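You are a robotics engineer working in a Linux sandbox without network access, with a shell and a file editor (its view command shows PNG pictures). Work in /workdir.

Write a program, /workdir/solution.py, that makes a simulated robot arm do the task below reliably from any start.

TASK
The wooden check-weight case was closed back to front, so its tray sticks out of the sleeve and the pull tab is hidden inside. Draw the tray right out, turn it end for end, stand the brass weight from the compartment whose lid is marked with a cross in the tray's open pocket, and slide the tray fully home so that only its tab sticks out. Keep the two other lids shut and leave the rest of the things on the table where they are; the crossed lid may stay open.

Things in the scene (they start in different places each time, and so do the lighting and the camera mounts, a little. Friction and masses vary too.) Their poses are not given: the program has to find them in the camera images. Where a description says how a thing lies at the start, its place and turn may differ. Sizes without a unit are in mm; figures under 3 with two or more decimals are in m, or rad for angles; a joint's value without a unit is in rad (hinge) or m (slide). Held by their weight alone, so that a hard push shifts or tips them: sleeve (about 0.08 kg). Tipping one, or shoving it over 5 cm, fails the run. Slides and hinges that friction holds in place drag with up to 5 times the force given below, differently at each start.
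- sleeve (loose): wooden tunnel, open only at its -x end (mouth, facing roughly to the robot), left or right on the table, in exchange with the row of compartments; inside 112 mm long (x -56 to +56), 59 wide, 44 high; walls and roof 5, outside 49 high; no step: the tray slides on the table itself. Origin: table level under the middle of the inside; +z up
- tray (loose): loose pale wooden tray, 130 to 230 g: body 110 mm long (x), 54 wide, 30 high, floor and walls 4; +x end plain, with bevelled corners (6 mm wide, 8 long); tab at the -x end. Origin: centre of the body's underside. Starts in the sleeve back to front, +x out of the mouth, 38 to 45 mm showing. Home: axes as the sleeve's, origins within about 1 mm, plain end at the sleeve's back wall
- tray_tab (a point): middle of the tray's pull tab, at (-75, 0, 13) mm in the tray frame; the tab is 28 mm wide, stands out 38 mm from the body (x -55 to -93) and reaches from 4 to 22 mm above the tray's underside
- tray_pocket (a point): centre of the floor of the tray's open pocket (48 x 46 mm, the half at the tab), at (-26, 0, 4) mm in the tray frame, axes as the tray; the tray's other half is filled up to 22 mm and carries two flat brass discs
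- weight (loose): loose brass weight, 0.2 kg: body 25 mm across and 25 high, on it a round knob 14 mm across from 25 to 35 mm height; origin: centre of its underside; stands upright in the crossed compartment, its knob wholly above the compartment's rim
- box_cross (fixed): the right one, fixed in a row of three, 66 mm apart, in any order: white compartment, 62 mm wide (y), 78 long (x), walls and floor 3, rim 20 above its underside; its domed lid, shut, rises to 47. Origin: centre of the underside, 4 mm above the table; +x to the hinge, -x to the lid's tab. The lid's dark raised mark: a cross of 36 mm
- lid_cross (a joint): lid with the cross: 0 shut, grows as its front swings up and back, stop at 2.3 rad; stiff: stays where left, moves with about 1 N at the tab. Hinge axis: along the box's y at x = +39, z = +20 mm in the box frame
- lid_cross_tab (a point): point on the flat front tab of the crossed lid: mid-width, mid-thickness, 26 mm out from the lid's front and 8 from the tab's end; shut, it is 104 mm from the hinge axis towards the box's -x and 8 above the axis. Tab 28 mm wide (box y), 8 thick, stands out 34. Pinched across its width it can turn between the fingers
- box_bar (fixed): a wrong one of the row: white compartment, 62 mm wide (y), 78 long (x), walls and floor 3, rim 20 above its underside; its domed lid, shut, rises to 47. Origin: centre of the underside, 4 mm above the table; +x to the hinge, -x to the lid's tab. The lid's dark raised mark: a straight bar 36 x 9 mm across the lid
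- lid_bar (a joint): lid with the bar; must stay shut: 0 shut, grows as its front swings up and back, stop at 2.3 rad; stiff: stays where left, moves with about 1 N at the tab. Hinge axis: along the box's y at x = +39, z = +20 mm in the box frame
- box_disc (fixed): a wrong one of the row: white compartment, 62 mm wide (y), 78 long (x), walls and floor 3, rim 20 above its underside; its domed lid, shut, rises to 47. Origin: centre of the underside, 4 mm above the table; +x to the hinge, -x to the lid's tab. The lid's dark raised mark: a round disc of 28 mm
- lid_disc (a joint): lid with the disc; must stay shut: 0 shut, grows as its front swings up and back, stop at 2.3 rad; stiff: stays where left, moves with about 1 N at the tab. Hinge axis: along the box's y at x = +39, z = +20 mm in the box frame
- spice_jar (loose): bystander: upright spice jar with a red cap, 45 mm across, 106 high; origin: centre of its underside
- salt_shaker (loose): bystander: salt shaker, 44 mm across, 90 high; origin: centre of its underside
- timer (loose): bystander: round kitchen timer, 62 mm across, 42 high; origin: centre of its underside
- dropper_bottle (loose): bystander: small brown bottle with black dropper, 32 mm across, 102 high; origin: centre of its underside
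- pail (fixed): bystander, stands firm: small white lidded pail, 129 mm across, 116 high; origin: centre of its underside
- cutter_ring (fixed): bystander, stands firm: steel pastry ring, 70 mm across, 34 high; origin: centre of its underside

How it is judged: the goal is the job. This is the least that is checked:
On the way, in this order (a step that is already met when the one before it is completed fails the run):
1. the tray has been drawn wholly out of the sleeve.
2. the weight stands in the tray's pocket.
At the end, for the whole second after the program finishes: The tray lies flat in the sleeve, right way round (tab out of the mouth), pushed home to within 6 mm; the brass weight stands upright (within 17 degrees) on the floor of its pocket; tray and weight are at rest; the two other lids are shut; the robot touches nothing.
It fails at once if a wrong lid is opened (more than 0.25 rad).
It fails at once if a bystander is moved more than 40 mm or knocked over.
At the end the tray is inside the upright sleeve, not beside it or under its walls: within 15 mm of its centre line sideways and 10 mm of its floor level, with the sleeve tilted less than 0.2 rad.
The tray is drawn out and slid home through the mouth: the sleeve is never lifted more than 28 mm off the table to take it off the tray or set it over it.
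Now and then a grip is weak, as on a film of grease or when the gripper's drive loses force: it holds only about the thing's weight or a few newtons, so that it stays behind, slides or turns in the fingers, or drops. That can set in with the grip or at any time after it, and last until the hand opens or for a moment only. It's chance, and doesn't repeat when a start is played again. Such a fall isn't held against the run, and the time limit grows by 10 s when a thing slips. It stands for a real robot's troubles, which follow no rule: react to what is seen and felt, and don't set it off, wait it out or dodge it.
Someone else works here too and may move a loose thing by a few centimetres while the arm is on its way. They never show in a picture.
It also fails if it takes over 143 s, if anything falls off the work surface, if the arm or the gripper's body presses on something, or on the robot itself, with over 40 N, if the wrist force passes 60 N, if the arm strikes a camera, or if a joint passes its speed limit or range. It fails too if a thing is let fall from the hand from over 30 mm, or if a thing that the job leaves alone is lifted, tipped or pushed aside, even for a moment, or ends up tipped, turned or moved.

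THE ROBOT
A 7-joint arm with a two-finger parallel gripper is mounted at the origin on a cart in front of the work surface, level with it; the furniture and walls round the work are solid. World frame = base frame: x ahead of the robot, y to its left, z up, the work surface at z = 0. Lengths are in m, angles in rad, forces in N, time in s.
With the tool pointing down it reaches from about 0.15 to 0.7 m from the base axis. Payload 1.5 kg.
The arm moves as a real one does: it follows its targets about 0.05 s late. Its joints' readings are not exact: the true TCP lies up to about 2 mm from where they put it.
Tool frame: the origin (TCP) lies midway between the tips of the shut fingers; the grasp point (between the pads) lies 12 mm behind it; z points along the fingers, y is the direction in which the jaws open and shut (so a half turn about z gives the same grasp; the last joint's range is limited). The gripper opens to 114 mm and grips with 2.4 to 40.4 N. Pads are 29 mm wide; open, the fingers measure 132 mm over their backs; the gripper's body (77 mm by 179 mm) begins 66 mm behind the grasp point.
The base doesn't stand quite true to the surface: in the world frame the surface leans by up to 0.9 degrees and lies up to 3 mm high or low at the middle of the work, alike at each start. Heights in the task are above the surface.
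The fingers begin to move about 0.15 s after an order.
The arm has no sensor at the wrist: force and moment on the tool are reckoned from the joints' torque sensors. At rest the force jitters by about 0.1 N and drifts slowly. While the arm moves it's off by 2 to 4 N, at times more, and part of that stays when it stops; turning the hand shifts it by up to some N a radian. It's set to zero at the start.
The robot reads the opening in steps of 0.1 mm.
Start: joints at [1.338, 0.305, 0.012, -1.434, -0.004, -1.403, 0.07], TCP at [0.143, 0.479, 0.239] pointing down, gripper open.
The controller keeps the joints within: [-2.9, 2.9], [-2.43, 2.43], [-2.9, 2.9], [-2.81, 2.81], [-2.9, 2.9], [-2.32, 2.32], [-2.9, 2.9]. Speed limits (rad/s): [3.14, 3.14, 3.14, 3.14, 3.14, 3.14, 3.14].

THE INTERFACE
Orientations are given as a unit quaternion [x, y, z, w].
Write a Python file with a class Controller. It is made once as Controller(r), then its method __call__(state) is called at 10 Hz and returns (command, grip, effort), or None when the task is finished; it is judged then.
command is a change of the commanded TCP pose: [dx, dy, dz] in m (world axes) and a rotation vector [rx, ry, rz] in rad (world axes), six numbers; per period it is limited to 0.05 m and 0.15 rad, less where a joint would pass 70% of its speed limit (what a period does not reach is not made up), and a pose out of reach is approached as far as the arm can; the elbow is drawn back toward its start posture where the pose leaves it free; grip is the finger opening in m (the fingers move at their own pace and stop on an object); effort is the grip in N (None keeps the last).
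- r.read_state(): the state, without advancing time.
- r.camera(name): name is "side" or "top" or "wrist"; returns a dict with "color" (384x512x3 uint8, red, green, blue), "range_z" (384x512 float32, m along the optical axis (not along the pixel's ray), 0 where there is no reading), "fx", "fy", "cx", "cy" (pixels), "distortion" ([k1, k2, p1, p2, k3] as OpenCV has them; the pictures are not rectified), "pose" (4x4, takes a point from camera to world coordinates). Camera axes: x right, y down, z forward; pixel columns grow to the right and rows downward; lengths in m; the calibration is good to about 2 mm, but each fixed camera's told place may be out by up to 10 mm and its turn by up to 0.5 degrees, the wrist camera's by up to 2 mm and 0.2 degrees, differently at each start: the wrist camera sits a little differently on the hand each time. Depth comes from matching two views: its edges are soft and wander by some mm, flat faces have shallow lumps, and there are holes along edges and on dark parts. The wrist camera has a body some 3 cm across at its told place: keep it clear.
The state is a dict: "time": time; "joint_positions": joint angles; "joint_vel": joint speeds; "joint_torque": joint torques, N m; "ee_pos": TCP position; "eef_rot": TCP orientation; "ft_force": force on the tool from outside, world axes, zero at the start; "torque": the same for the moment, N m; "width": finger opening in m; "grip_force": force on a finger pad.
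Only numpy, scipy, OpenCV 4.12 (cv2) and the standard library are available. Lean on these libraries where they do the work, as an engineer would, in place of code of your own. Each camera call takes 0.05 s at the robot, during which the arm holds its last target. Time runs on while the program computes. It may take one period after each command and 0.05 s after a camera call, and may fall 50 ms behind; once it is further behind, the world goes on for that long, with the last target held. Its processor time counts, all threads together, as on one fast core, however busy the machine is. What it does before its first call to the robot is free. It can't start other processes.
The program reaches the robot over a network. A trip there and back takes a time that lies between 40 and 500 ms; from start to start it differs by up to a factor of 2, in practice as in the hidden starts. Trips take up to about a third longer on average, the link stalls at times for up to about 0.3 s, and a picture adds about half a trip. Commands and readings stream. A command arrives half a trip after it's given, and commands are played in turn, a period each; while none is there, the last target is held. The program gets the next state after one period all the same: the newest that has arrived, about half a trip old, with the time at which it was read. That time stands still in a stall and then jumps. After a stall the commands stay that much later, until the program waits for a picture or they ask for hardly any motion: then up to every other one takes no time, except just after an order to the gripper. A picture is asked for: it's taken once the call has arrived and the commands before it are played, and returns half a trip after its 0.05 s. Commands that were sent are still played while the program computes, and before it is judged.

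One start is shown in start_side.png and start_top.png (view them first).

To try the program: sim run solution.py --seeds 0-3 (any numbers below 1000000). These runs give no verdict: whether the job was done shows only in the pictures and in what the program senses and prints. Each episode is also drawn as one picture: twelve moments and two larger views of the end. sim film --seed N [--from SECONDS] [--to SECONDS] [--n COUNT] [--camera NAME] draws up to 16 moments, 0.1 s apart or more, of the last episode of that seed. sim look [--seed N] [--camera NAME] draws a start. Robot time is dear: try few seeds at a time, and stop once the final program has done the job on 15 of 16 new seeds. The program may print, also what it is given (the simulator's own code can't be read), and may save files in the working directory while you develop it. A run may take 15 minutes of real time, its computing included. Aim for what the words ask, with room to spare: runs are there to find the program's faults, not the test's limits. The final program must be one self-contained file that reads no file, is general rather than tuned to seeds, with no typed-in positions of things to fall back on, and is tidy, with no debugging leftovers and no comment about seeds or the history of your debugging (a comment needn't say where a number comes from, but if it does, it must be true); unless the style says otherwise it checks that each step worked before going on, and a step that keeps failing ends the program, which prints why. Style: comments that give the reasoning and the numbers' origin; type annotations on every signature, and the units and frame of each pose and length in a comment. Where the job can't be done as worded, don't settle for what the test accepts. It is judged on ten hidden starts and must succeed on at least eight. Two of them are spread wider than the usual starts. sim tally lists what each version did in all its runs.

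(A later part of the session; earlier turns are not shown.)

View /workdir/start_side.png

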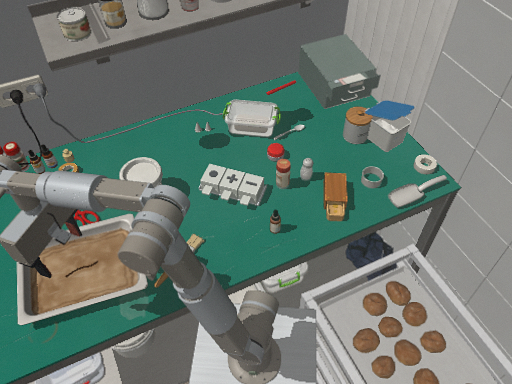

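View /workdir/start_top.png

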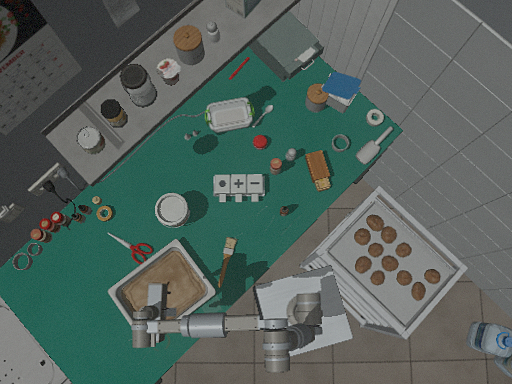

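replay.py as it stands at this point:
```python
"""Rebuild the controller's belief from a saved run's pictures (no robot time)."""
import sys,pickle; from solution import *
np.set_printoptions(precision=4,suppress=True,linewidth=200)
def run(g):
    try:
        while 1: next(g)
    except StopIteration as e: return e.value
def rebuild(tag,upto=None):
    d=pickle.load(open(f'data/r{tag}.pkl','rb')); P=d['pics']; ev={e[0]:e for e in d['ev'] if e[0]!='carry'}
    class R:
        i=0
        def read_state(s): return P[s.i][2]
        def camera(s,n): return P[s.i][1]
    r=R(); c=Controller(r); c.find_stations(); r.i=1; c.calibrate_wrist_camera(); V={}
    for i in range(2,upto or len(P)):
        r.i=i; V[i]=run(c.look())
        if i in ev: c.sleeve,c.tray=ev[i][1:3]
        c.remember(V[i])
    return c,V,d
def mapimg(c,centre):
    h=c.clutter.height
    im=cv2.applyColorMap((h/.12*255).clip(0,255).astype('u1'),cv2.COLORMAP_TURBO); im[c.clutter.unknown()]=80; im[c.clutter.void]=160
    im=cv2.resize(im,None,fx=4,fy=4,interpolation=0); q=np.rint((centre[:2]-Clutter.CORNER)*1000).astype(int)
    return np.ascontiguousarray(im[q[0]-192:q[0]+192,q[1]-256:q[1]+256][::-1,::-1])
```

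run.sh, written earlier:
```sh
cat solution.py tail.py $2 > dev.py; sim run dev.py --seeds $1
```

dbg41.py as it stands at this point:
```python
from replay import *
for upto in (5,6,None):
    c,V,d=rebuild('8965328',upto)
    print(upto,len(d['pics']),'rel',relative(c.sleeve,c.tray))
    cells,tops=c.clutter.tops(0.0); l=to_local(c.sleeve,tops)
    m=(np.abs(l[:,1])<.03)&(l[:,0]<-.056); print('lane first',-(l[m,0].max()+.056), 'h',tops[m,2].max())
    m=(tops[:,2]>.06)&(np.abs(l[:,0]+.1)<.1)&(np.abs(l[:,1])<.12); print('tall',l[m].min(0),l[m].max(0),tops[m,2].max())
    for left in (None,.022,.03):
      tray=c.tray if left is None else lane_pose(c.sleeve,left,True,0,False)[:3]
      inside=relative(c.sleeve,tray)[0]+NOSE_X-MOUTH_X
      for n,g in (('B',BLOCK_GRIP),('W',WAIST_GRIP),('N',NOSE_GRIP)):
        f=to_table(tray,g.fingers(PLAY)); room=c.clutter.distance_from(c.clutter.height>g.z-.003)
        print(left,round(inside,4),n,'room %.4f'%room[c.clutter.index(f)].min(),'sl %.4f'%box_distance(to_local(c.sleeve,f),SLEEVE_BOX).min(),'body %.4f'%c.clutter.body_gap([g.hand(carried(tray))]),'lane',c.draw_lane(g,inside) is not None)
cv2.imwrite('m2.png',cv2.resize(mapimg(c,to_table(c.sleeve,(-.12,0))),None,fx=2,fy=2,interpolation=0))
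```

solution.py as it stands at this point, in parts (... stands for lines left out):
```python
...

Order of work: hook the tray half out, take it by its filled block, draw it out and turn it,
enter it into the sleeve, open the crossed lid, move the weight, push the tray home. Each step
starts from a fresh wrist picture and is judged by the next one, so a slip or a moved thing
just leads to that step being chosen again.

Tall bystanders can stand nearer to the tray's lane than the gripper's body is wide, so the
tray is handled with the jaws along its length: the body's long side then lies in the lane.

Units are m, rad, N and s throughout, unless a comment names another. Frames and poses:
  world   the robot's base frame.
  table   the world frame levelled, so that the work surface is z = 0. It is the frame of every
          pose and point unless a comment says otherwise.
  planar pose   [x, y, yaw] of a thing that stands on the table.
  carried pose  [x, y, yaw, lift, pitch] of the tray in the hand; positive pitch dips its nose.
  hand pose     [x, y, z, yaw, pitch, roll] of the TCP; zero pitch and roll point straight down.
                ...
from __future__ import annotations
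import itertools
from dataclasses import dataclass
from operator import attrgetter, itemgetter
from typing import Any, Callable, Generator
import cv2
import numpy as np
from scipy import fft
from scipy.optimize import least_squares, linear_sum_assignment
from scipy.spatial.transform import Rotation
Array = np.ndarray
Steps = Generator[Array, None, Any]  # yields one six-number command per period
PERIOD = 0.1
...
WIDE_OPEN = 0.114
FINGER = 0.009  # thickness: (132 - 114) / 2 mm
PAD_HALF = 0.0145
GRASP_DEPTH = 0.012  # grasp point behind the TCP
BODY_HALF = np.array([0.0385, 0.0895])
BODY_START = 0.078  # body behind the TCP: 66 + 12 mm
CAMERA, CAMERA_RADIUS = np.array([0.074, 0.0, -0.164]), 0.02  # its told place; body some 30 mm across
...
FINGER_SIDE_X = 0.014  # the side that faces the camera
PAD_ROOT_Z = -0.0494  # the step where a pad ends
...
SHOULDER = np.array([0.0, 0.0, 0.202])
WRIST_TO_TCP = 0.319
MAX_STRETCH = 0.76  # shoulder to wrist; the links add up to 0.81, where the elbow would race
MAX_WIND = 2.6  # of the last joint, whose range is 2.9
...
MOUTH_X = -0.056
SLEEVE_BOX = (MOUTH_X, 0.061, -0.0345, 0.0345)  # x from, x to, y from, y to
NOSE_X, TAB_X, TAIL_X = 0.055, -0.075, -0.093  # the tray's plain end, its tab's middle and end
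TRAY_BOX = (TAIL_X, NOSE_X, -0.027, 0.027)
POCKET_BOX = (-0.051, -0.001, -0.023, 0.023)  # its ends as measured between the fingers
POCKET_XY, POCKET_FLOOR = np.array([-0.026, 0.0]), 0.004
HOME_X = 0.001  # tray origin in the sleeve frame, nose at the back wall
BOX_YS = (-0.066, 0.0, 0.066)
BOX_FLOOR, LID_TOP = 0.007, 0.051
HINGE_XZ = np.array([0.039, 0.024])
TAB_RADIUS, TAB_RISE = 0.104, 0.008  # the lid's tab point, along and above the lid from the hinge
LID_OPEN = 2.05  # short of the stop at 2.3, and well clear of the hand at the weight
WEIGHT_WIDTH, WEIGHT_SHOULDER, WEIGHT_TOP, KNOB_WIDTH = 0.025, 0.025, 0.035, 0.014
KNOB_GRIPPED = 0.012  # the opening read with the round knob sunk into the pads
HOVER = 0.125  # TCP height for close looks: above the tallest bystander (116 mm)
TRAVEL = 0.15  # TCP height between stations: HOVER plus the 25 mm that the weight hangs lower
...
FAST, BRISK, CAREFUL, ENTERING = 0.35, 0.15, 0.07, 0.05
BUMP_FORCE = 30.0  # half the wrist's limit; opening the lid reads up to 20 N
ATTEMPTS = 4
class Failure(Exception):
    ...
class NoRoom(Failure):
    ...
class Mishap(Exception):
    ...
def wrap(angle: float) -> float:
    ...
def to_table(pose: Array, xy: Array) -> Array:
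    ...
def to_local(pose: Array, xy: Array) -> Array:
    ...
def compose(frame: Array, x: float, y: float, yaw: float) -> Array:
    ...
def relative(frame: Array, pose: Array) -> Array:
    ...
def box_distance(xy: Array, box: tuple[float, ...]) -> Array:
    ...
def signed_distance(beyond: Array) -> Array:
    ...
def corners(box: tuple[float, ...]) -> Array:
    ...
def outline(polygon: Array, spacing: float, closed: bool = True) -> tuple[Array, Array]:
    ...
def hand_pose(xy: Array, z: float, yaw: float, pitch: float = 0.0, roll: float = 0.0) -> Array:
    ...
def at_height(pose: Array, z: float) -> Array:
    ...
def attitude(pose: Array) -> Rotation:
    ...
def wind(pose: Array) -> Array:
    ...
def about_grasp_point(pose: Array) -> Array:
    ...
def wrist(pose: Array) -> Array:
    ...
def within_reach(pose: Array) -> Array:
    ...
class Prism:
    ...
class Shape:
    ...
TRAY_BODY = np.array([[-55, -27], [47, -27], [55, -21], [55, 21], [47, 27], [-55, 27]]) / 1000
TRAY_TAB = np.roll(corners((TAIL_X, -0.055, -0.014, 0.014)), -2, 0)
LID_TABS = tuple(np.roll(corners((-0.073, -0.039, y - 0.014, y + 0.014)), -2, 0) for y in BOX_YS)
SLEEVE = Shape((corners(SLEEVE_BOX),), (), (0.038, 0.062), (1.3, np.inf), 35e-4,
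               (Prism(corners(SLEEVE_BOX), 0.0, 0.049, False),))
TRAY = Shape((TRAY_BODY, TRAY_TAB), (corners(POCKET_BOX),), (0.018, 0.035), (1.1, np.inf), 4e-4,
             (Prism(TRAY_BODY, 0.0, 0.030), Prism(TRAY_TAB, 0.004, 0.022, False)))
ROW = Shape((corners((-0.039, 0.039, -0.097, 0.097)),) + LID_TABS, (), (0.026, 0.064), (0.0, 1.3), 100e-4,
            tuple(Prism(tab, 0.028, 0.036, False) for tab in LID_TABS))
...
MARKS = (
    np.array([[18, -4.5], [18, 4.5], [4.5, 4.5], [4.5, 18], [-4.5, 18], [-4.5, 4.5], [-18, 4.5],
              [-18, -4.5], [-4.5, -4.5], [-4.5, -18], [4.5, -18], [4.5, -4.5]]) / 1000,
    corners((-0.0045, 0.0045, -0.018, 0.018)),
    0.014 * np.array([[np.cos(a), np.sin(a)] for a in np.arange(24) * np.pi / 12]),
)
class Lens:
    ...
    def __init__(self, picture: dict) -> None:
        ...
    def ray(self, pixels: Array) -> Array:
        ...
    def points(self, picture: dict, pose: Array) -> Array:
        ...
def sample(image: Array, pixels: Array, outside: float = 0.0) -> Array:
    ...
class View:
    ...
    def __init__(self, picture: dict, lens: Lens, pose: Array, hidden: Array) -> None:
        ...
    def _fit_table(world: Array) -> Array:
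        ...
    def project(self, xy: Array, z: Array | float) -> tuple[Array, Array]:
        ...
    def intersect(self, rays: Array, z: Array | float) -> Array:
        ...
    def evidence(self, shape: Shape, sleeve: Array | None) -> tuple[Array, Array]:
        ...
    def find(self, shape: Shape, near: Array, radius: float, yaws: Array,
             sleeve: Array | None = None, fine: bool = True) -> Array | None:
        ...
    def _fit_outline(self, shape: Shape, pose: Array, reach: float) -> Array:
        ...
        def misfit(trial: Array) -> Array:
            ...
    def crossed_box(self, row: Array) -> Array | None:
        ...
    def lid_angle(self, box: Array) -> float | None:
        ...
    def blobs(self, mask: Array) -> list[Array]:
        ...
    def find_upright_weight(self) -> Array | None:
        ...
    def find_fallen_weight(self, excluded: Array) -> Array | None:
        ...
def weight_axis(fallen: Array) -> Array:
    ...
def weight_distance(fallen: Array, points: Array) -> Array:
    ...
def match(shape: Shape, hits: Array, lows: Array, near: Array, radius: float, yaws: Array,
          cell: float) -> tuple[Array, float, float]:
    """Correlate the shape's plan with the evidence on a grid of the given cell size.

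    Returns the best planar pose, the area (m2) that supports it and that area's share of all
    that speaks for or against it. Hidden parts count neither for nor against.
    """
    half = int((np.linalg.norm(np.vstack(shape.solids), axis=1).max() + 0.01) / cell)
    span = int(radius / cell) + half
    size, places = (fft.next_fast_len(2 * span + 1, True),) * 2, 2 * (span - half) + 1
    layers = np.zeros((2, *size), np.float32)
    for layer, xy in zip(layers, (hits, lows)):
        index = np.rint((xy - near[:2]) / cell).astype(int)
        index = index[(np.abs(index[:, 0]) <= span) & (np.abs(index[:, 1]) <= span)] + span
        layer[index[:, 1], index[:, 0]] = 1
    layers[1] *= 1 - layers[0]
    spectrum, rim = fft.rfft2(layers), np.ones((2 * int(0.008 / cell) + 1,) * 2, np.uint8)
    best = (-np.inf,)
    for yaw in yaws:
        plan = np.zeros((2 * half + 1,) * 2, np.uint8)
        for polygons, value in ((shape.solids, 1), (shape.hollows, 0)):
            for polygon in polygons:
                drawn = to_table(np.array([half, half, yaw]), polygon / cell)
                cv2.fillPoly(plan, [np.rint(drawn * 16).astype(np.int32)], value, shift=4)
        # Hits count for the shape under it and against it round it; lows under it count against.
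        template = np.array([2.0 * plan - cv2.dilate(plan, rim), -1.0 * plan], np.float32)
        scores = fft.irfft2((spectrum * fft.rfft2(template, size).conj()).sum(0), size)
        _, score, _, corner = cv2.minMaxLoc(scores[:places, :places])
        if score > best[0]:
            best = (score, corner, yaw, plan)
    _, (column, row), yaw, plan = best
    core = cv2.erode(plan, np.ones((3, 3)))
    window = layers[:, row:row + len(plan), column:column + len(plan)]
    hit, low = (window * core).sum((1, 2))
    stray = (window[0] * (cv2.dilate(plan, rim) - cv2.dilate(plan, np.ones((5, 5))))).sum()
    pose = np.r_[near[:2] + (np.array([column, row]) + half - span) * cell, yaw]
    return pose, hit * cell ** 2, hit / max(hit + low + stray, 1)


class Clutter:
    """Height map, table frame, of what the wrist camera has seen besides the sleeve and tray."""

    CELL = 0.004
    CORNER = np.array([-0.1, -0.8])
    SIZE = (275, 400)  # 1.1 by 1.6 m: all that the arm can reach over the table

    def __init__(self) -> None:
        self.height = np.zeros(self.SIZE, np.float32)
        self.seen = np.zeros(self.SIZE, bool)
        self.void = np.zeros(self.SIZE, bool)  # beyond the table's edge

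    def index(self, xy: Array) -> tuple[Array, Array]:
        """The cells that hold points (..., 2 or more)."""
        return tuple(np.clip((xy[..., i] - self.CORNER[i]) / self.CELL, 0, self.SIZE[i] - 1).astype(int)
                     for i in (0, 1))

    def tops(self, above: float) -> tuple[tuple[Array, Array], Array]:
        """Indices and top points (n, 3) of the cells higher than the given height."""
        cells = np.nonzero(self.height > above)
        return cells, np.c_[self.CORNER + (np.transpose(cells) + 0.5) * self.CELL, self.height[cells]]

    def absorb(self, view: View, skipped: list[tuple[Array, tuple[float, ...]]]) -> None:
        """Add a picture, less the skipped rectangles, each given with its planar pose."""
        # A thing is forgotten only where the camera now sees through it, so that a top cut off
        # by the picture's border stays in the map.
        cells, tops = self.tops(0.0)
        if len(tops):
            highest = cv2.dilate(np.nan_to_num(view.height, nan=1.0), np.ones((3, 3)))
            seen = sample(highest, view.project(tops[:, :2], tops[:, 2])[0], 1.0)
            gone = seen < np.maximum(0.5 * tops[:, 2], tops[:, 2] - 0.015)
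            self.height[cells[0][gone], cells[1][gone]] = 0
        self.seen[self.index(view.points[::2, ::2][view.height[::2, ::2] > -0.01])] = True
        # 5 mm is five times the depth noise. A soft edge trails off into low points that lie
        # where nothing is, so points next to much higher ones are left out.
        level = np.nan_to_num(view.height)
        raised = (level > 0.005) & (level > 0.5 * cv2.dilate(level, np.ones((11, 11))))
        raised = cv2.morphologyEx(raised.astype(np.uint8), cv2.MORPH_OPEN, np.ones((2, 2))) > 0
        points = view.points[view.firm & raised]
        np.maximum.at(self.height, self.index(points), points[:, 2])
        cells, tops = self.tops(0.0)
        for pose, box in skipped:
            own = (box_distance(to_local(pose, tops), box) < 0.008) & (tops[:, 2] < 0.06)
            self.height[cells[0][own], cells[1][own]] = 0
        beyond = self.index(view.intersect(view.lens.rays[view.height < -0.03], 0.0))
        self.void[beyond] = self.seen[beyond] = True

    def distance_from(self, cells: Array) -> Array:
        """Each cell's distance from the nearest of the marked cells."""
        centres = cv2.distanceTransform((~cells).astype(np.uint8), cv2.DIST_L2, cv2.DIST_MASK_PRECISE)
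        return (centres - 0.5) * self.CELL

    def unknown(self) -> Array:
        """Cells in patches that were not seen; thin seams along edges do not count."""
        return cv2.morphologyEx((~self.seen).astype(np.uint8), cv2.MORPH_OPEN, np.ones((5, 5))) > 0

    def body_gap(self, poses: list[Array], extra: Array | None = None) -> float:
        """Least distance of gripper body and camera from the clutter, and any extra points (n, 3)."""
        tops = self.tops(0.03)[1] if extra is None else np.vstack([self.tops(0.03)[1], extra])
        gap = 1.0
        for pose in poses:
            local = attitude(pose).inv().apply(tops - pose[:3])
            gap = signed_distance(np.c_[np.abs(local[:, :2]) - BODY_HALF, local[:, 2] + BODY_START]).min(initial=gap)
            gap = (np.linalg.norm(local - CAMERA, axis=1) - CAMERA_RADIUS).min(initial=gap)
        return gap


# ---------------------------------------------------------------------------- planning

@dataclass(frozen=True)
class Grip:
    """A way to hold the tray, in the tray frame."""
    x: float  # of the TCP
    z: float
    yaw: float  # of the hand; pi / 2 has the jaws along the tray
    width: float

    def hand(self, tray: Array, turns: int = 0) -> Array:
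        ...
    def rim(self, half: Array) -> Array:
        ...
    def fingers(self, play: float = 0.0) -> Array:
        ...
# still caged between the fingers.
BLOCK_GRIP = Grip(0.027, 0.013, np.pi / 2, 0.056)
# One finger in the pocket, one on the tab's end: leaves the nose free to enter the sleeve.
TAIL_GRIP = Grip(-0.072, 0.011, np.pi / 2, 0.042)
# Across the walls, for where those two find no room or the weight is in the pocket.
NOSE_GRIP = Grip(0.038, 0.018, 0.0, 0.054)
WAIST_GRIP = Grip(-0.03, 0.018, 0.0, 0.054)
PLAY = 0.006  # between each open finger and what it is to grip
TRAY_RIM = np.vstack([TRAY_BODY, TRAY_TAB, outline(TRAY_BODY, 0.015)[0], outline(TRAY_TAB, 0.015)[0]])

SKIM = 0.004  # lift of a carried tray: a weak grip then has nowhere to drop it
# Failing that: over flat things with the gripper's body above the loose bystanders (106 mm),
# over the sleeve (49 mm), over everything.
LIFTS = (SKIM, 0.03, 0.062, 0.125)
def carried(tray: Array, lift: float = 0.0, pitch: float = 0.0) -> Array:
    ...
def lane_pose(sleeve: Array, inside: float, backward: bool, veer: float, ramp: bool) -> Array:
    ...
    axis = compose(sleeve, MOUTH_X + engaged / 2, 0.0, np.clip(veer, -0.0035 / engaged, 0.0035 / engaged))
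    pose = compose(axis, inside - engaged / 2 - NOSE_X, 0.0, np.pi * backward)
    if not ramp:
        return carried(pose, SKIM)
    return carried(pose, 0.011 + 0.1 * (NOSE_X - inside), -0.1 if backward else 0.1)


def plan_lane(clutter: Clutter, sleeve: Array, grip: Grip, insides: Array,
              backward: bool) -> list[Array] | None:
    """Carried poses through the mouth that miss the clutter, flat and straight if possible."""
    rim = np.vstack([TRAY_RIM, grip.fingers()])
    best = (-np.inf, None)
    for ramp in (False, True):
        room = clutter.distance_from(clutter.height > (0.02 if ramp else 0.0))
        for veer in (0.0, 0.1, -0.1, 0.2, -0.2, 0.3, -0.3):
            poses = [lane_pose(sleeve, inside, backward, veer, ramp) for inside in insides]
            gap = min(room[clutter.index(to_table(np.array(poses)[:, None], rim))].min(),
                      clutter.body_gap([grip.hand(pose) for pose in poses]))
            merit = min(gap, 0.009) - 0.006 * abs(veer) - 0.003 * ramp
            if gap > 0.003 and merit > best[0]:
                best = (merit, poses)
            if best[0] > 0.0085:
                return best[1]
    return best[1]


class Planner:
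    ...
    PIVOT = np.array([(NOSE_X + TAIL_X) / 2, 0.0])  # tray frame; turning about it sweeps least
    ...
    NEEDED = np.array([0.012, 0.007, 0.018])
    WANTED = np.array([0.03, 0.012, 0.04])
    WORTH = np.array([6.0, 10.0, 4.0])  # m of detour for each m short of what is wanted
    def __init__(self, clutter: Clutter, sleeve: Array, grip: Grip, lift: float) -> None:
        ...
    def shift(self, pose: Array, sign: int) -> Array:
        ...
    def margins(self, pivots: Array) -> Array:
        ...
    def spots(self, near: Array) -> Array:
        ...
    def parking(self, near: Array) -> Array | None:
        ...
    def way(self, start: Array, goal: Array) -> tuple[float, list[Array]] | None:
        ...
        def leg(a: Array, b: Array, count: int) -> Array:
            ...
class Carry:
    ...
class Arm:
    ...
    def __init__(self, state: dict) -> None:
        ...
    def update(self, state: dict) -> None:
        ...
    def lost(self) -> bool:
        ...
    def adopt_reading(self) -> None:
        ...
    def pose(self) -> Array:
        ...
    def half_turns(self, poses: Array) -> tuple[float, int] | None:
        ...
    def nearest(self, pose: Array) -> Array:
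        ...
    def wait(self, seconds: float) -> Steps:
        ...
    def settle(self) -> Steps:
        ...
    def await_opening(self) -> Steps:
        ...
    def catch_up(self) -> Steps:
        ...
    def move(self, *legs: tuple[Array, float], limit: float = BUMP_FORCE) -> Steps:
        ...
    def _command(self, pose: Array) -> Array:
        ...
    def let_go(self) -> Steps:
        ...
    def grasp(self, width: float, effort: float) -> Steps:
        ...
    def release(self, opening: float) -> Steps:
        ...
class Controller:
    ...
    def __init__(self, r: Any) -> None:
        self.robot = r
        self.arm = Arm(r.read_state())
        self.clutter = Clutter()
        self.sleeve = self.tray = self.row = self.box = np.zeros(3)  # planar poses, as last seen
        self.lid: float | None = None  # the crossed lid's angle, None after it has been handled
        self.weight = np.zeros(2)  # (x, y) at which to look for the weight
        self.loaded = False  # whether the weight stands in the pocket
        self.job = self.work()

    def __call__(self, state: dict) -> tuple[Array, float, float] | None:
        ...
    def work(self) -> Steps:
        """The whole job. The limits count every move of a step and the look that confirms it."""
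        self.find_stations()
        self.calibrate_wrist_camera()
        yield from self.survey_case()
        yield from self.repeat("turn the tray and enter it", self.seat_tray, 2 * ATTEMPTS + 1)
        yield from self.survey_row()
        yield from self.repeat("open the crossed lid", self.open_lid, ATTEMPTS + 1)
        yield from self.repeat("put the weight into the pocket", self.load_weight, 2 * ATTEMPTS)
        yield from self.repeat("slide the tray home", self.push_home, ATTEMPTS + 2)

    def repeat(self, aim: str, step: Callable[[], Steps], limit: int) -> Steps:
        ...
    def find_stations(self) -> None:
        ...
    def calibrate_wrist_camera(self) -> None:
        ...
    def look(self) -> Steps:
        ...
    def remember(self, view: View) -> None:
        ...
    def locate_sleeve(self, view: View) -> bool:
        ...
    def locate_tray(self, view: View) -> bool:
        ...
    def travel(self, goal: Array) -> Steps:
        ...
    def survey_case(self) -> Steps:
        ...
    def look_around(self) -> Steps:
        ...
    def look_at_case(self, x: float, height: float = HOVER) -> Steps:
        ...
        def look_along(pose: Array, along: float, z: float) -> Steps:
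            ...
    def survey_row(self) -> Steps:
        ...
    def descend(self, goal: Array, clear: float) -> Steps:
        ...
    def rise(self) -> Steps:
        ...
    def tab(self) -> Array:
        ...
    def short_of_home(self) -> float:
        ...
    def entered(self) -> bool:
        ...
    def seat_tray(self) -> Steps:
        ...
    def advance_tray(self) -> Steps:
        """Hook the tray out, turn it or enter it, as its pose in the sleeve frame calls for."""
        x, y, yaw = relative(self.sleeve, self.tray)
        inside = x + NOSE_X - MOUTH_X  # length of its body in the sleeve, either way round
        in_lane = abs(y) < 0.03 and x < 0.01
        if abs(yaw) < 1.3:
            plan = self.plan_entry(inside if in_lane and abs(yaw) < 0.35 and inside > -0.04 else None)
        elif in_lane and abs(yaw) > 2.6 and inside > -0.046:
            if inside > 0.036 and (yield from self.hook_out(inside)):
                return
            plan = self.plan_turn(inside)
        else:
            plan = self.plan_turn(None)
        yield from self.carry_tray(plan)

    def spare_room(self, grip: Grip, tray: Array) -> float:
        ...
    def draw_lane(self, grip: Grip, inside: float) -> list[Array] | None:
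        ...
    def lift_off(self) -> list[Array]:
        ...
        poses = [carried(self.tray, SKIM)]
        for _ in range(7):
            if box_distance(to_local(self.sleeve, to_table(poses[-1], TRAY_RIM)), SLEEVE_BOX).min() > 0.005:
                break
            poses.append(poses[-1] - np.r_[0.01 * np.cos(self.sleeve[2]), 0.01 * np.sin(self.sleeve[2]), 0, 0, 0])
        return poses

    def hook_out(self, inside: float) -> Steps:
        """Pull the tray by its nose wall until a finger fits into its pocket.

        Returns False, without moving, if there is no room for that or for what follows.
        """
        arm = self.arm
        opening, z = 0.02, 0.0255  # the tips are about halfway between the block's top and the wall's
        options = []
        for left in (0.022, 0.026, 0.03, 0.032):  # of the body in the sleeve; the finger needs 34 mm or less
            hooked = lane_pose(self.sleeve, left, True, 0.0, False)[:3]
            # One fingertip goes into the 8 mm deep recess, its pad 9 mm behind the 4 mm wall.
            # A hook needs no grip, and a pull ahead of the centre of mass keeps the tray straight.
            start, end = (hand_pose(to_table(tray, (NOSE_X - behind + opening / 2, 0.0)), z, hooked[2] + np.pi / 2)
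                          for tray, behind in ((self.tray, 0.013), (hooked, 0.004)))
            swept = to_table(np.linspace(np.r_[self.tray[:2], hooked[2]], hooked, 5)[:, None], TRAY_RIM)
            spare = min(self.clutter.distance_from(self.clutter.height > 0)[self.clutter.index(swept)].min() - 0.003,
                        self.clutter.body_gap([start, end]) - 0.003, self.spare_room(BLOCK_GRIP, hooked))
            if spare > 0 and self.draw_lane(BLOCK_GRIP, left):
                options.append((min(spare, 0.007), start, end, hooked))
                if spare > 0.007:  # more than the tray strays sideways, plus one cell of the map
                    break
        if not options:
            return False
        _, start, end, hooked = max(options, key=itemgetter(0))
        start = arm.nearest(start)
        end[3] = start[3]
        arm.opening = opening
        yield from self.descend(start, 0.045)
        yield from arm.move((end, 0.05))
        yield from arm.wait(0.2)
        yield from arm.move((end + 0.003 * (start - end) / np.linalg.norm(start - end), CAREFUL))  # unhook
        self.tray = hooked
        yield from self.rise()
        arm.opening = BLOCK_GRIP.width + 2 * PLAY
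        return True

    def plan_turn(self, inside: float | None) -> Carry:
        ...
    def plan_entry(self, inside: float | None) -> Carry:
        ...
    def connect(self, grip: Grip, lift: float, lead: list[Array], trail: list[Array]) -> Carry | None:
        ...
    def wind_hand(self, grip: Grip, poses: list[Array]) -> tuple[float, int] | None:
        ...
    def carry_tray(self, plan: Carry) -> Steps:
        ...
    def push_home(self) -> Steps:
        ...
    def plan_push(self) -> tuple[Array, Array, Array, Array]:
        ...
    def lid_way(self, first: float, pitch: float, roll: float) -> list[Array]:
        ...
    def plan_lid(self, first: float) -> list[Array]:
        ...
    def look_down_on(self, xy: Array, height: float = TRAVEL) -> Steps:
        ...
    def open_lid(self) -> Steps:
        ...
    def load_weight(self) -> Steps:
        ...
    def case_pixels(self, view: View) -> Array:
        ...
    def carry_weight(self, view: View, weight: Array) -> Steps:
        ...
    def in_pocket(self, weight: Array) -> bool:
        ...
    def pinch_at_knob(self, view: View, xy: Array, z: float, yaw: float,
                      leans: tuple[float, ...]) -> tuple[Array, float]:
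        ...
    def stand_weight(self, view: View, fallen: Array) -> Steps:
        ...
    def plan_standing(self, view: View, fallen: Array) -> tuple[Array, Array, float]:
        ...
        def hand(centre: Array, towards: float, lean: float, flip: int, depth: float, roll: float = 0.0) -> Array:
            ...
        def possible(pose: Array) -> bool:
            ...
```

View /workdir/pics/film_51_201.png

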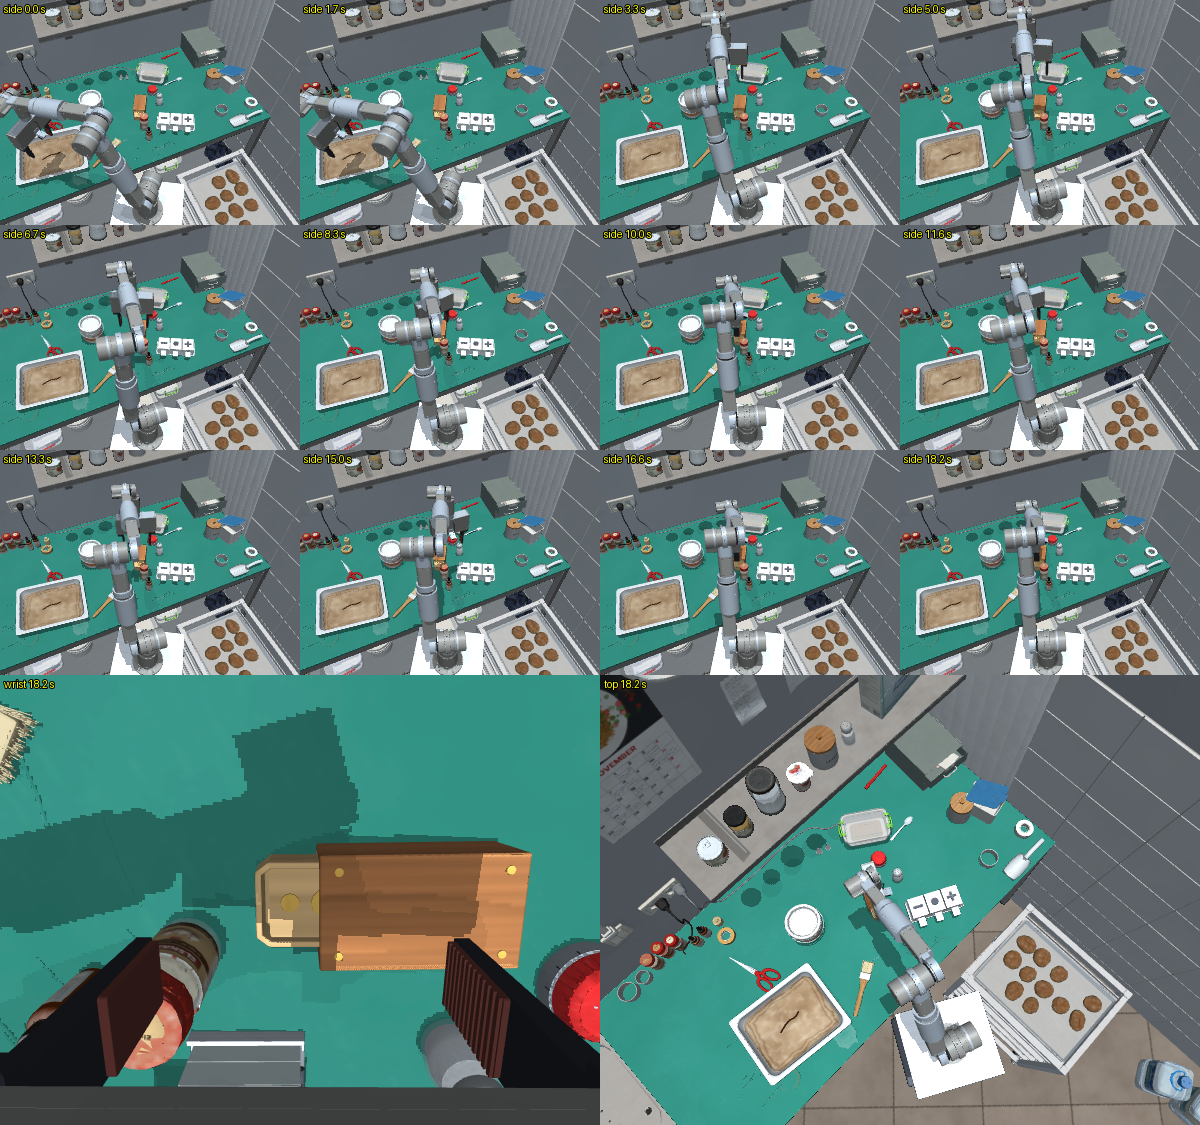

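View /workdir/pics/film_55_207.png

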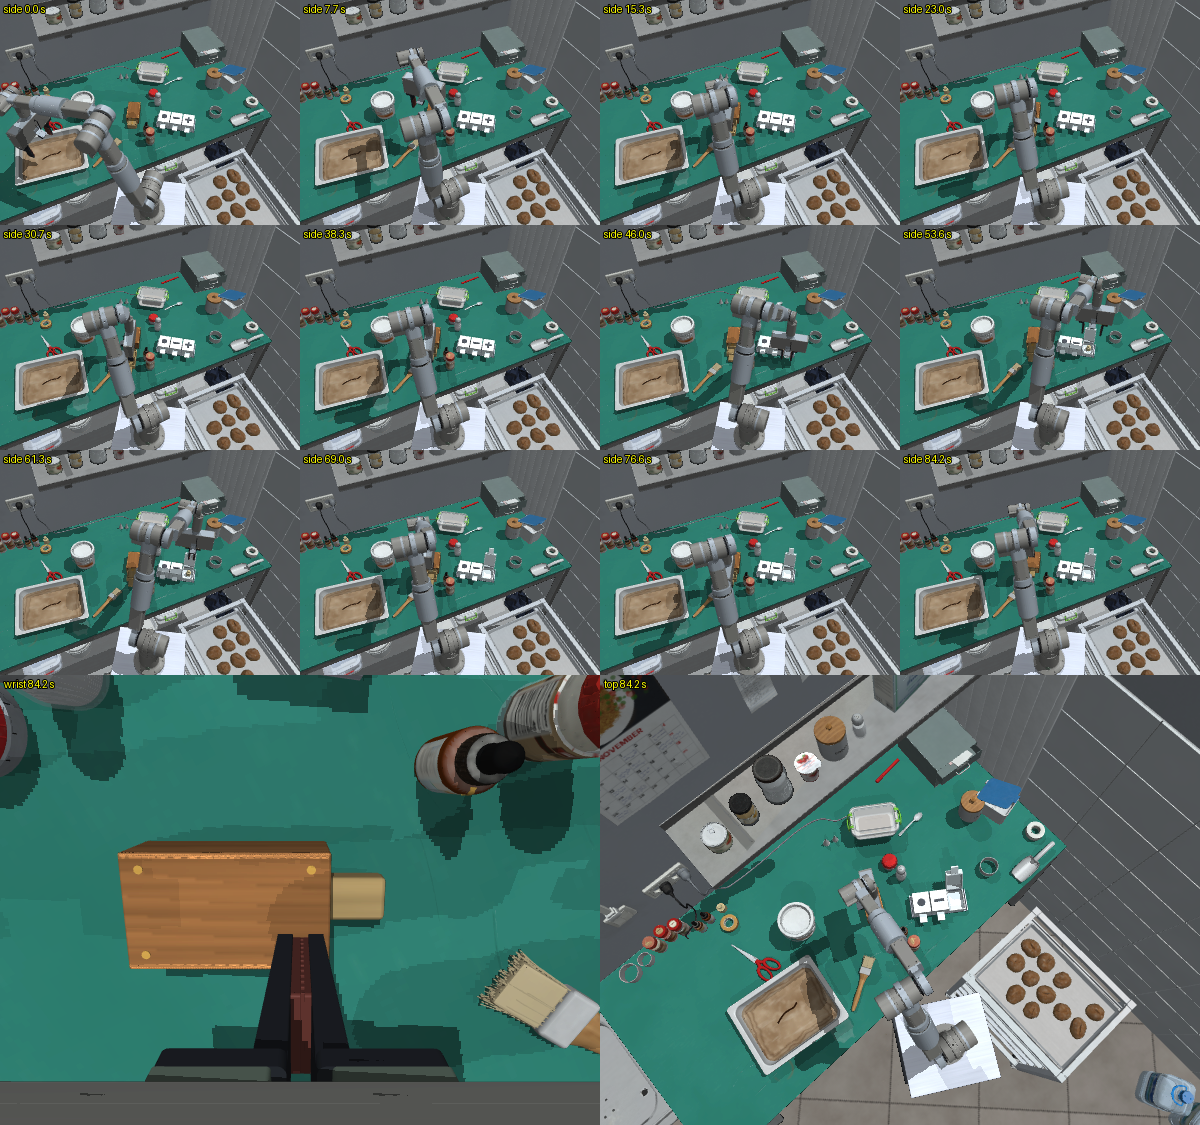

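```bash
cd /workdir && sh run.sh 201 2>&1 | grep -v -e calib -e drawn; ls *.py; ls data | grep -v '^r' | head; ls data | wc -l
```

```text
seed 201: ran (18.19 s, 0.3 s of it while the program computed)
  peaks (forces smoothed over 0.04 s; joint_speed as a share of its limit): {'wrist_N': 6.47, 'joint_speed': 0.47}
  printed:
       5.2 p2 case dS [-3.2 -7.1 52.5] rel [ -38.9    0.1 3129. ] err [0. 0. 0.]
       9.6 p4 case dS [ 0.4  0.6 -3.5] rel [ -38.5    0.1 3133. ] err [ 0.2  0.6 -0. ]
    9.6 s, trying to turn the tray and enter it: there is no room to draw the tray out and turn it.
      16.6 p7 case dS [ 0.   0.  -0.4] rel [ -38.5    0.1 3132.4] err [0.1 0.1 0.1]
    Stopped: there is no room to draw the tray out and turn it.
    tag 1179590 cpu 1.8 weak []
1 run
an1.py
an2.py
an3.py
dbg41.py
dbg_solution.py
dev.py
ed.py
fault.py
maps.py
off1.py
probe0.py
probe1.py
regress.py
replay.py
show.py
solution.py
t_brush.py
tail.py
topple.py
vz.py
p0_18857070.pkl
p1.pkl
48
```

```bash
cd /workdir && sed -i "s/8965328/1179590/; s/for upto in (5,6,None)/for upto in (None,)/" dbg41.py && cat >> dbg41.py <<'E'
im=mapimg(c,to_table(c.sleeve,(-.06,0))); q=np.rint((to_table(c.sleeve,(-.06,0))-Clutter.CORNER)*1000).astype(int)
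px=lambda xy:np.rint(np.c_[255-((xy-Clutter.CORNER)[:,1]*1000-q[1]),191-((xy-Clutter.CORNER)[:,0]*1000-q[0])]).astype('i4')
cv2.polylines(im,[px(to_table(c.sleeve,corners(SLEEVE_BOX))),px(to_table(c.tray,TRAY_BODY))],1,(255,255,255))
cv2.imwrite('m2.png',cv2.resize(im,None,fx=2,fy=2,interpolation=0))
E
python dbg41.py; ls -la data | head -70; cat probe0.py | head -30; ls pics | grep -v film | head -30
```

View /workdir/m2.png

```text
None 8 rel [-0.0385  0.0001  3.1324]
lane first 0.0647440278925375 h 0.10908401757478714
tall [-0.1992 -0.0779] [-0.1207 -0.0127] 0.1092938706278801
None 0.0725 B room 0.0159 sl 0.0000 body -0.0164 lane False
None 0.0725 W room 0.0481 sl 0.0000 body 0.0118 lane False
None 0.0725 N room 0.0260 sl 0.0057 body 0.0054 lane False
0.022 0.022 B room -0.0020 sl 0.0170 body -0.0177 lane False
0.022 0.022 W room 0.0460 sl 0.0000 body 0.0232 lane False
0.022 0.022 N room -0.0020 sl 0.0565 body -0.0133 lane False
0.03 0.03 B room -0.0020 sl 0.0090 body -0.0177 lane False
0.03 0.03 W room 0.0540 sl 0.0000 body 0.0312 lane False
0.03 0.03 N room -0.0020 sl 0.0485 body -0.0133 lane False
total 981456
drwxr-xr-x 2 agent agent     4096 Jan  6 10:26 .
drwxr-xr-x 4 agent agent     4096 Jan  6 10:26 ..
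-rw-r--r-- 1 agent agent  4130793 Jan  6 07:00 p0_18857070.pkl
-rw-r--r-- 1 agent agent 15287400 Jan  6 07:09 p1.pkl
-rw-r--r-- 1 agent agent 11086866 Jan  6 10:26 r1179590.pkl
-rw-r--r-- 1 agent agent 20935147 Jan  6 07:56 r2175620.pkl
-rw-r--r-- 1 agent agent 22338743 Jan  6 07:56 r2192857.pkl
-rw-r--r-- 1 agent agent 23800032 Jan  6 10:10 r255569.pkl
-rw-r--r-- 1 agent agent 20988934 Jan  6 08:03 r2596106.pkl
-rw-r--r-- 1 agent agent 12577626 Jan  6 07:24 r266844.pkl
-rw-r--r-- 1 agent agent 20961847 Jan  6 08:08 r2904978.pkl
-rw-r--r-- 1 agent agent 18170889 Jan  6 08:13 r3190988.pkl
-rw-r--r-- 1 agent agent 13932408 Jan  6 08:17 r3444491.pkl
-rw-r--r-- 1 agent agent 22333067 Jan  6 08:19 r3563932.pkl
-rw-r--r-- 1 agent agent 22336849 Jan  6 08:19 r3590600.pkl
-rw-r--r-- 1 agent agent 23767178 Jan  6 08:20 r3603612.pkl
-rw-r--r-- 1 agent agent 22334325 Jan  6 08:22 r3739856.pkl
-rw-r--r-- 1 agent agent 22346521 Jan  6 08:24 r3871089.pkl
-rw-r--r-- 1 agent agent 19546901 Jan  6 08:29 r4190337.pkl
-rw-r--r-- 1 agent agent  5610262 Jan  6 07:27 r437912.pkl
-rw-r--r-- 1 agent agent 22359273 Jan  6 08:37 r4645494.pkl
-rw-r--r-- 1 agent agent 22378770 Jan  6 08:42 r4965505.pkl
-rw-r--r-- 1 agent agent 27181343 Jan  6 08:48 r5329846.pkl
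-rw-r--r-- 1 agent agent 32092884 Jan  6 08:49 r5393856.pkl
-rw-r--r-- 1 agent agent 22339758 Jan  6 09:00 r6024716.pkl
-rw-r--r-- 1 agent agent 23748715 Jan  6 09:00 r6024732.pkl
-rw-r--r-- 1 agent agent 22350015 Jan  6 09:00 r6042126.pkl
-rw-r--r-- 1 agent agent 25150346 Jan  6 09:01 r6094629.pkl
-rw-r--r-- 1 agent agent 22338516 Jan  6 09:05 r6333907.pkl
-rw-r--r-- 1 agent agent 22336008 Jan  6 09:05 r6341514.pkl
-rw-r--r-- 1 agent agent 23740149 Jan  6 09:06 r6377443.pkl
-rw-r--r-- 1 agent agent 22330511 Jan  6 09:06 r6393373.pkl
-rw-r--r-- 1 agent agent 19513877 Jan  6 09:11 r6710779.pkl
-rw-r--r-- 1 agent agent 22339919 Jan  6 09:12 r6760238.pkl
-rw-r--r-- 1 agent agent 22331737 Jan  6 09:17 r7065370.pkl
-rw-r--r-- 1 agent agent 23764122 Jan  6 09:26 r7578214.pkl
-rw-r--r-- 1 agent agent 18153314 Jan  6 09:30 r7815352.pkl
-rw-r--r-- 1 agent agent 19528661 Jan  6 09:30 r7824425.pkl
-rw-r--r-- 1 agent agent 20934605 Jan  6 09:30 r7852030.pkl
-rw-r--r-- 1 agent agent 23800862 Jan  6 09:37 r8234143.pkl
-rw-r--r-- 1 agent agent 25278386 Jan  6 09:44 r8665551.pkl
-rw-r--r-- 1 agent agent 12500115 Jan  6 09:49 r8965328.pkl
-rw-r--r-- 1 agent agent 23760976 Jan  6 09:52 r9150502.pkl
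-rw-r--r-- 1 agent agent 23767042 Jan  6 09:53 r9188306.pkl
-rw-r--r-- 1 agent agent 23790288 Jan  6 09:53 r9195505.pkl
-rw-r--r-- 1 agent agent 22345816 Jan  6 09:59 r9561613.pkl
-rw-r--r-- 1 agent agent 22357499 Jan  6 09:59 r9581849.pkl
-rw-r--r-- 1 agent agent 22360504 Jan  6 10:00 r9603372.pkl
-rw-r--r-- 1 agent agent 25174978 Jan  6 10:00 r9604857.pkl
-rw-r--r-- 1 agent agent 22362860 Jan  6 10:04 r9855811.pkl
import numpy as np, pickle, time
class Controller:
    def __init__(s,r):
        s.r=r; s.n=0
    def __call__(s,st):
        np.set_printoptions(precision=4,suppress=True)
        print(st)
        d={'st':st}
        for c in ('top','side','wrist'):
            d[c]=s.r.camera(c); print(c,{k:v for k,v in d[c].items() if k not in('color','range_z')}, s.r.read_state()['time'])
        pickle.dump(d,open('data/p0_%d.pkl'%(int(time.time()*1000)%10**8),'wb'))
        return None
look_1.png
look_10.png
look_100.png
look_101.png
look_102.png
look_103.png
look_104.png
look_105.png
look_106.png
look_107.png
look_108.png
look_109.png
look_11.png
look_110.png
look_111.png
look_112.png
look_12.png
look_13.png
look_14.png
look_15.png
look_16.png
look_17.png
look_18.png
look_19.png
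look_2.png
look_20.png
look_21.png
look_22.png
look_23.png
look_24.png
```

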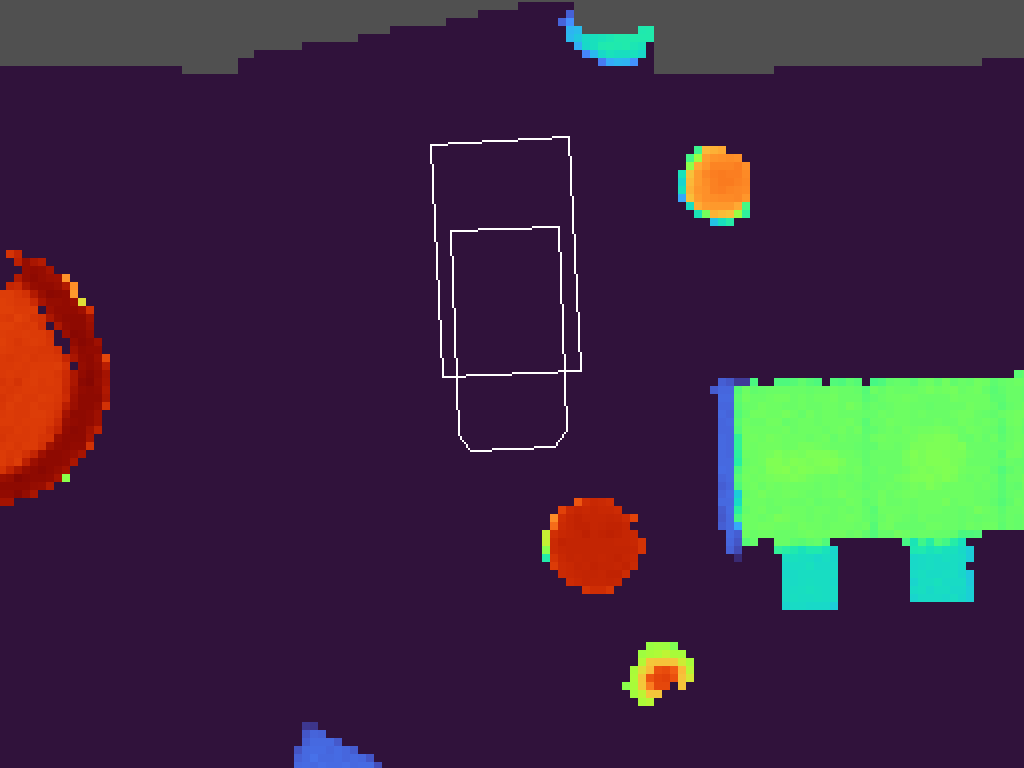

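```bash
cd /workdir && cp solution.py dbg_solution.py && python - <<'E'
s=open('solution.py').read()
def rep(a,b,n=1):
    global s
    assert s.count(a)==n,a
    s=s.replace(a,b)
rep('''tray is handled with the jaws along its length: the body's long side then lies in the lane.
''','''tray is handled with the jaws along its length: the body's long side then lies in the lane.
If one stands in the lane itself, the case is first turned a little on the table.
''')
rep('''    """A way to hold the tray, in the tray frame."""''','''    """A way to hold the tray, in the tray frame; for the sleeve's grips read sleeve for tray."""''')
rep('''PLAY = 0.006  # between''','''# Across the sleeve's top 11 mm, where the gripper's body passes over the loose bystanders.
SLEEVE_GRIPS = tuple(Grip(x, 0.038, 0.0, 0.069) for x in (0.0, -0.03, 0.03))
MAX_SHIFT = 0.035  # of any corner of the sleeve, which must not be moved by 50 mm
PLAY = 0.006  # between''')
rep('''def plan_lane(clutter''','''def lane_room(tops: Array, sleeve: Array) -> float:
    """Distance of the clutter's top points (n, 3) from the straight lane before a sleeve."""
    local, room = to_local(sleeve, tops), 1.0
    # Things above each height must stay out of a strip, given by its ends, measured outward from
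    # the mouth, and its half width: that of the hooked tray and the finger on its nose, that of
    # the tray drawn out up the ramp, and that of the gripper's body from entry to the last push.
    for height, near, far, half in ((0.0, 0.0, 0.103, 0.027), (0.02, 0.0, 0.171, 0.027),
                                    (0.085, -0.043, 0.237, BODY_HALF[0])):
        strip = (MOUTH_X - far, MOUTH_X - near, -half, half)
        room = box_distance(local[tops[:, 2] > height], strip).min(initial=room)
    return room


def plan_lane(clutter''')
rep('''        self.lid: float | None = None  # the crossed''','''        self.unmoved: Array | None = None  # the sleeve's planar pose before it was first turned
        self.lid: float | None = None  # the crossed''')
rep('''            if inside > 0.036 and (yield from self.hook_out(inside)):
                return
''','''            if inside > 0.055 and (yield from self.swing_case()):  # half in, it moves with the sleeve
                return
            if inside > 0.036 and (yield from self.hook_out(inside)):
                return
''')
rep('''    def hook_out(self, inside''','''    def plan_swing(self) -> tuple[Grip, Array] | None:
        """A grip on the sleeve and the planar poses (n, 3) that take it to a clear lane.

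        None if the lane is clear as it is, or if no move within MAX_SHIFT clears it.
        """
        tops = self.clutter.tops(0.0)[1]
        if lane_room(tops, self.sleeve) > 0.004:
            return None
        if self.unmoved is None:
            self.unmoved = self.sleeve
        ends, goals = corners(SLEEVE_BOX), []
        for y, yaw in itertools.product(np.linspace(-0.03, 0.03, 13), np.linspace(-0.5, 0.5, 21)):
            goal = compose(self.unmoved, 0.0, y, yaw)
            shift = np.linalg.norm(to_table(goal, ends) - to_table(self.unmoved, ends), axis=1).max()
            if shift < MAX_SHIFT and (room := lane_room(tops, goal)) > 0.008:
                goals.append((min(room, 0.02) - 0.2 * shift, goal))
        case = np.vstack([outline(ends, 0.01)[0], to_local(self.sleeve, to_table(self.tray, TRAY_RIM))])
        ground = self.clutter.distance_from((self.clutter.height > 0) | self.clutter.void)
        for (_, goal), grip in itertools.product(sorted(goals, key=itemgetter(0), reverse=True), SLEEVE_GRIPS):
            way = np.linspace(self.sleeve, goal, 6)
            swept = to_table(way[:, None], np.vstack([case, grip.fingers(PLAY)]))
            if (ground[self.clutter.index(swept)].min() > 0.005
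                    and self.clutter.body_gap([grip.hand(carried(pose)) for pose in way]) > 0.005):
                return grip, way
        return None

    def swing_case(self) -> Steps:
        """Slide the sleeve round on the table, its tray in it, until nothing stands in the lane.

        Returns False, without moving, if that is not needed or not possible.
        """
        arm, plan = self.arm, self.plan_swing()
        if plan is None:
            return False
        grip, way = plan
        turns = self.wind_hand(grip, [carried(pose) for pose in way])[1]
        hands = [grip.hand(carried(pose), turns) for pose in way]
        arm.opening = grip.width + 2 * PLAY
        yield from self.travel(at_height(hands[0], HOVER))
        yield from self.descend(hands[0], 0.055)
        yield from arm.grasp(grip.width, 20.0)
        yield from arm.move(*[(hand, 0.03) for hand in hands[1:]])
        yield from arm.wait(0.3)
        self.sleeve, self.tray = way[-1], compose(way[-1], *relative(self.sleeve, self.tray))
        yield from arm.release(grip.width + 2 * PLAY)
        yield from self.rise()
        return True

    def hook_out(self, inside''')
rep('''        """Hook the tray out, turn it or enter it, as its pose in the sleeve frame calls for."""''','''        """Clear the lane, hook the tray out, turn it or enter it, as its pose calls for."""''')
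rep("self.seat_tray, 2 * ATTEMPTS + 1)","self.seat_tray, 2 * ATTEMPTS + 2)")
open('solution.py','w').write(s)
E
cat > dbgsw.py <<'E'
from replay import *
import glob,time
for f in sorted(glob.glob('data/r*.pkl')):
    tag=f[6:-4]
    try: c,V,d=rebuild(tag,5)
    except Exception as e: print(tag,'x',type(e)); continue
    t=time.process_time(); p=c.plan_swing(); t=time.process_time()-t
    tops=c.clutter.tops(0)[1]
    print(tag,c.sleeve,'room %.3f'%lane_room(tops,c.sleeve), None if p is None else (p[0].x,relative(c.sleeve,p[1][-1]),'%.3f'%lane_room(tops,p[1][-1])),'%.2f s'%t)
E
python dbgsw.py
```

```text
1179590 [0.5972 0.1215 0.0489] room 0.000 (0.0, array([ 0.   ,  0.005, -0.3  ]), '0.021') 0.18 s
2175620 [ 0.6176 -0.1328  0.2673] room 0.056 None 0.00 s
2192857 [ 0.5054  0.0971 -0.2879] room 0.023 None 0.00 s
255569 [ 0.6142 -0.1864 -0.0686] room 0.090 None 0.00 s
2596106 [0.5045 0.255  0.1792] room 0.000 (0.0, array([ 0.   ,  0.015, -0.25 ]), '0.020') 0.08 s
266844 [ 0.5054  0.0971 -0.2865] room 0.023 None 0.00 s
2904978 [ 0.6222  0.0967 -0.2337] room 0.032 None 0.00 s
3190988 [0.6604 0.0745 0.1067] room 0.000 (0.0, array([ 0. ,  0. , -0.3]), '0.024') 0.13 s
3444491 [ 0.4797 -0.1622 -0.134 ] room 0.122 None 0.00 s
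3563932 [ 0.6065 -0.1482  0.0452] room 0.041 None 0.00 s
3590600 [ 0.6033  0.2028 -0.2427] room 0.029 None 0.00 s
3603612 [ 0.5363  0.1576 -0.2541] room 0.024 None 0.00 s
3739856 [ 0.6388  0.1065 -0.0766] room 0.027 None 0.00 s
3871089 [ 0.568  -0.251  -0.1664] room 0.130 None 0.01 s
4190337 [0.6605 0.0747 0.119 ] room 0.000 (0.0, array([ 0. ,  0. , -0.3]), '0.025') 0.16 s
437912 x <class 'IndexError'>
4645494 [ 0.4798 -0.1622 -0.134 ] room 0.122 None 0.00 s
4965505 [0.6604 0.0755 0.113 ] room 0.000 (0.0, array([ 0. ,  0. , -0.3]), '0.024') 0.16 s
5329846 [ 0.6064 -0.1484  0.0451] room 0.041 None 0.00 s
5393856 [ 0.6034  0.203  -0.2415] room 0.030 None 0.00 s
6024716 [0.5421 0.1604 0.0619] room 0.032 None 0.00 s
6024732 [0.5691 0.2201 0.0945] room 0.043 None 0.00 s
6042126 [ 0.5954 -0.2172 -0.0019] room 0.056 None 0.00 s
6094629 [ 0.5088  0.1333 -0.2838] room 0.006 None 0.00 s
6333907 [ 0.5901 -0.2559  0.1265] room 0.085 None 0.00 s
6341514 [ 0.5757 -0.1167  0.1935] room 0.033 None 0.00 s
6377443 [0.4948 0.3158 0.2703] room 0.019 None 0.00 s
6393373 [ 0.5768  0.1003 -0.0873] room 0.046 None 0.00 s
6710779 [ 0.5901 -0.2559  0.1265] room 0.085 None 0.00 s
6760238 [ 0.5753 -0.1162  0.1893] room 0.036 None 0.00 s
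7065370 [ 0.5768  0.1002 -0.0869] room 0.046 None 0.00 s
7578214 [ 0.5902 -0.256   0.1264] room 0.085 None 0.00 s
7815352 [ 0.5757 -0.1168  0.1938] room 0.034 None 0.00 s
7824425 [ 0.5768  0.1002 -0.0872] room 0.048 None 0.00 s
7852030 [0.4948 0.3157 0.2703] room 0.019 None 0.00 s
8234143 [ 0.59   -0.2559  0.1266] room 0.084 None 0.01 s
8665551 [ 0.5681 -0.2509 -0.1667] room 0.130 None 0.01 s
8965328 [0.5191 0.2234 0.1916] room 0.000 (0.0, array([ 0. ,  0. , -0.5]), '0.021') 0.17 s
9150502 [0.5622 0.2348 0.0767] room 0.022 None 0.00 s
9188306 [ 0.4931 -0.2052  0.1238] room 0.150 None 0.01 s
9195505 [ 0.5141 -0.2147  0.2957] room 0.076 None 0.00 s
9561613 [0.6207 0.2788 0.1347] room 0.039 None 0.00 s
9581849 [ 0.6136 -0.1872 -0.077 ] room 0.089 None 0.00 s
9603372 [ 0.6142 -0.1528 -0.2715] room 0.036 None 0.00 s
9604857 [0.519  0.2235 0.1919] room 0.000 (0.0, array([ 0. ,  0. , -0.5]), '0.021') 0.15 s
9855811 [0.5969 0.1532 0.2827] room 0.036 None 0.00 s
```

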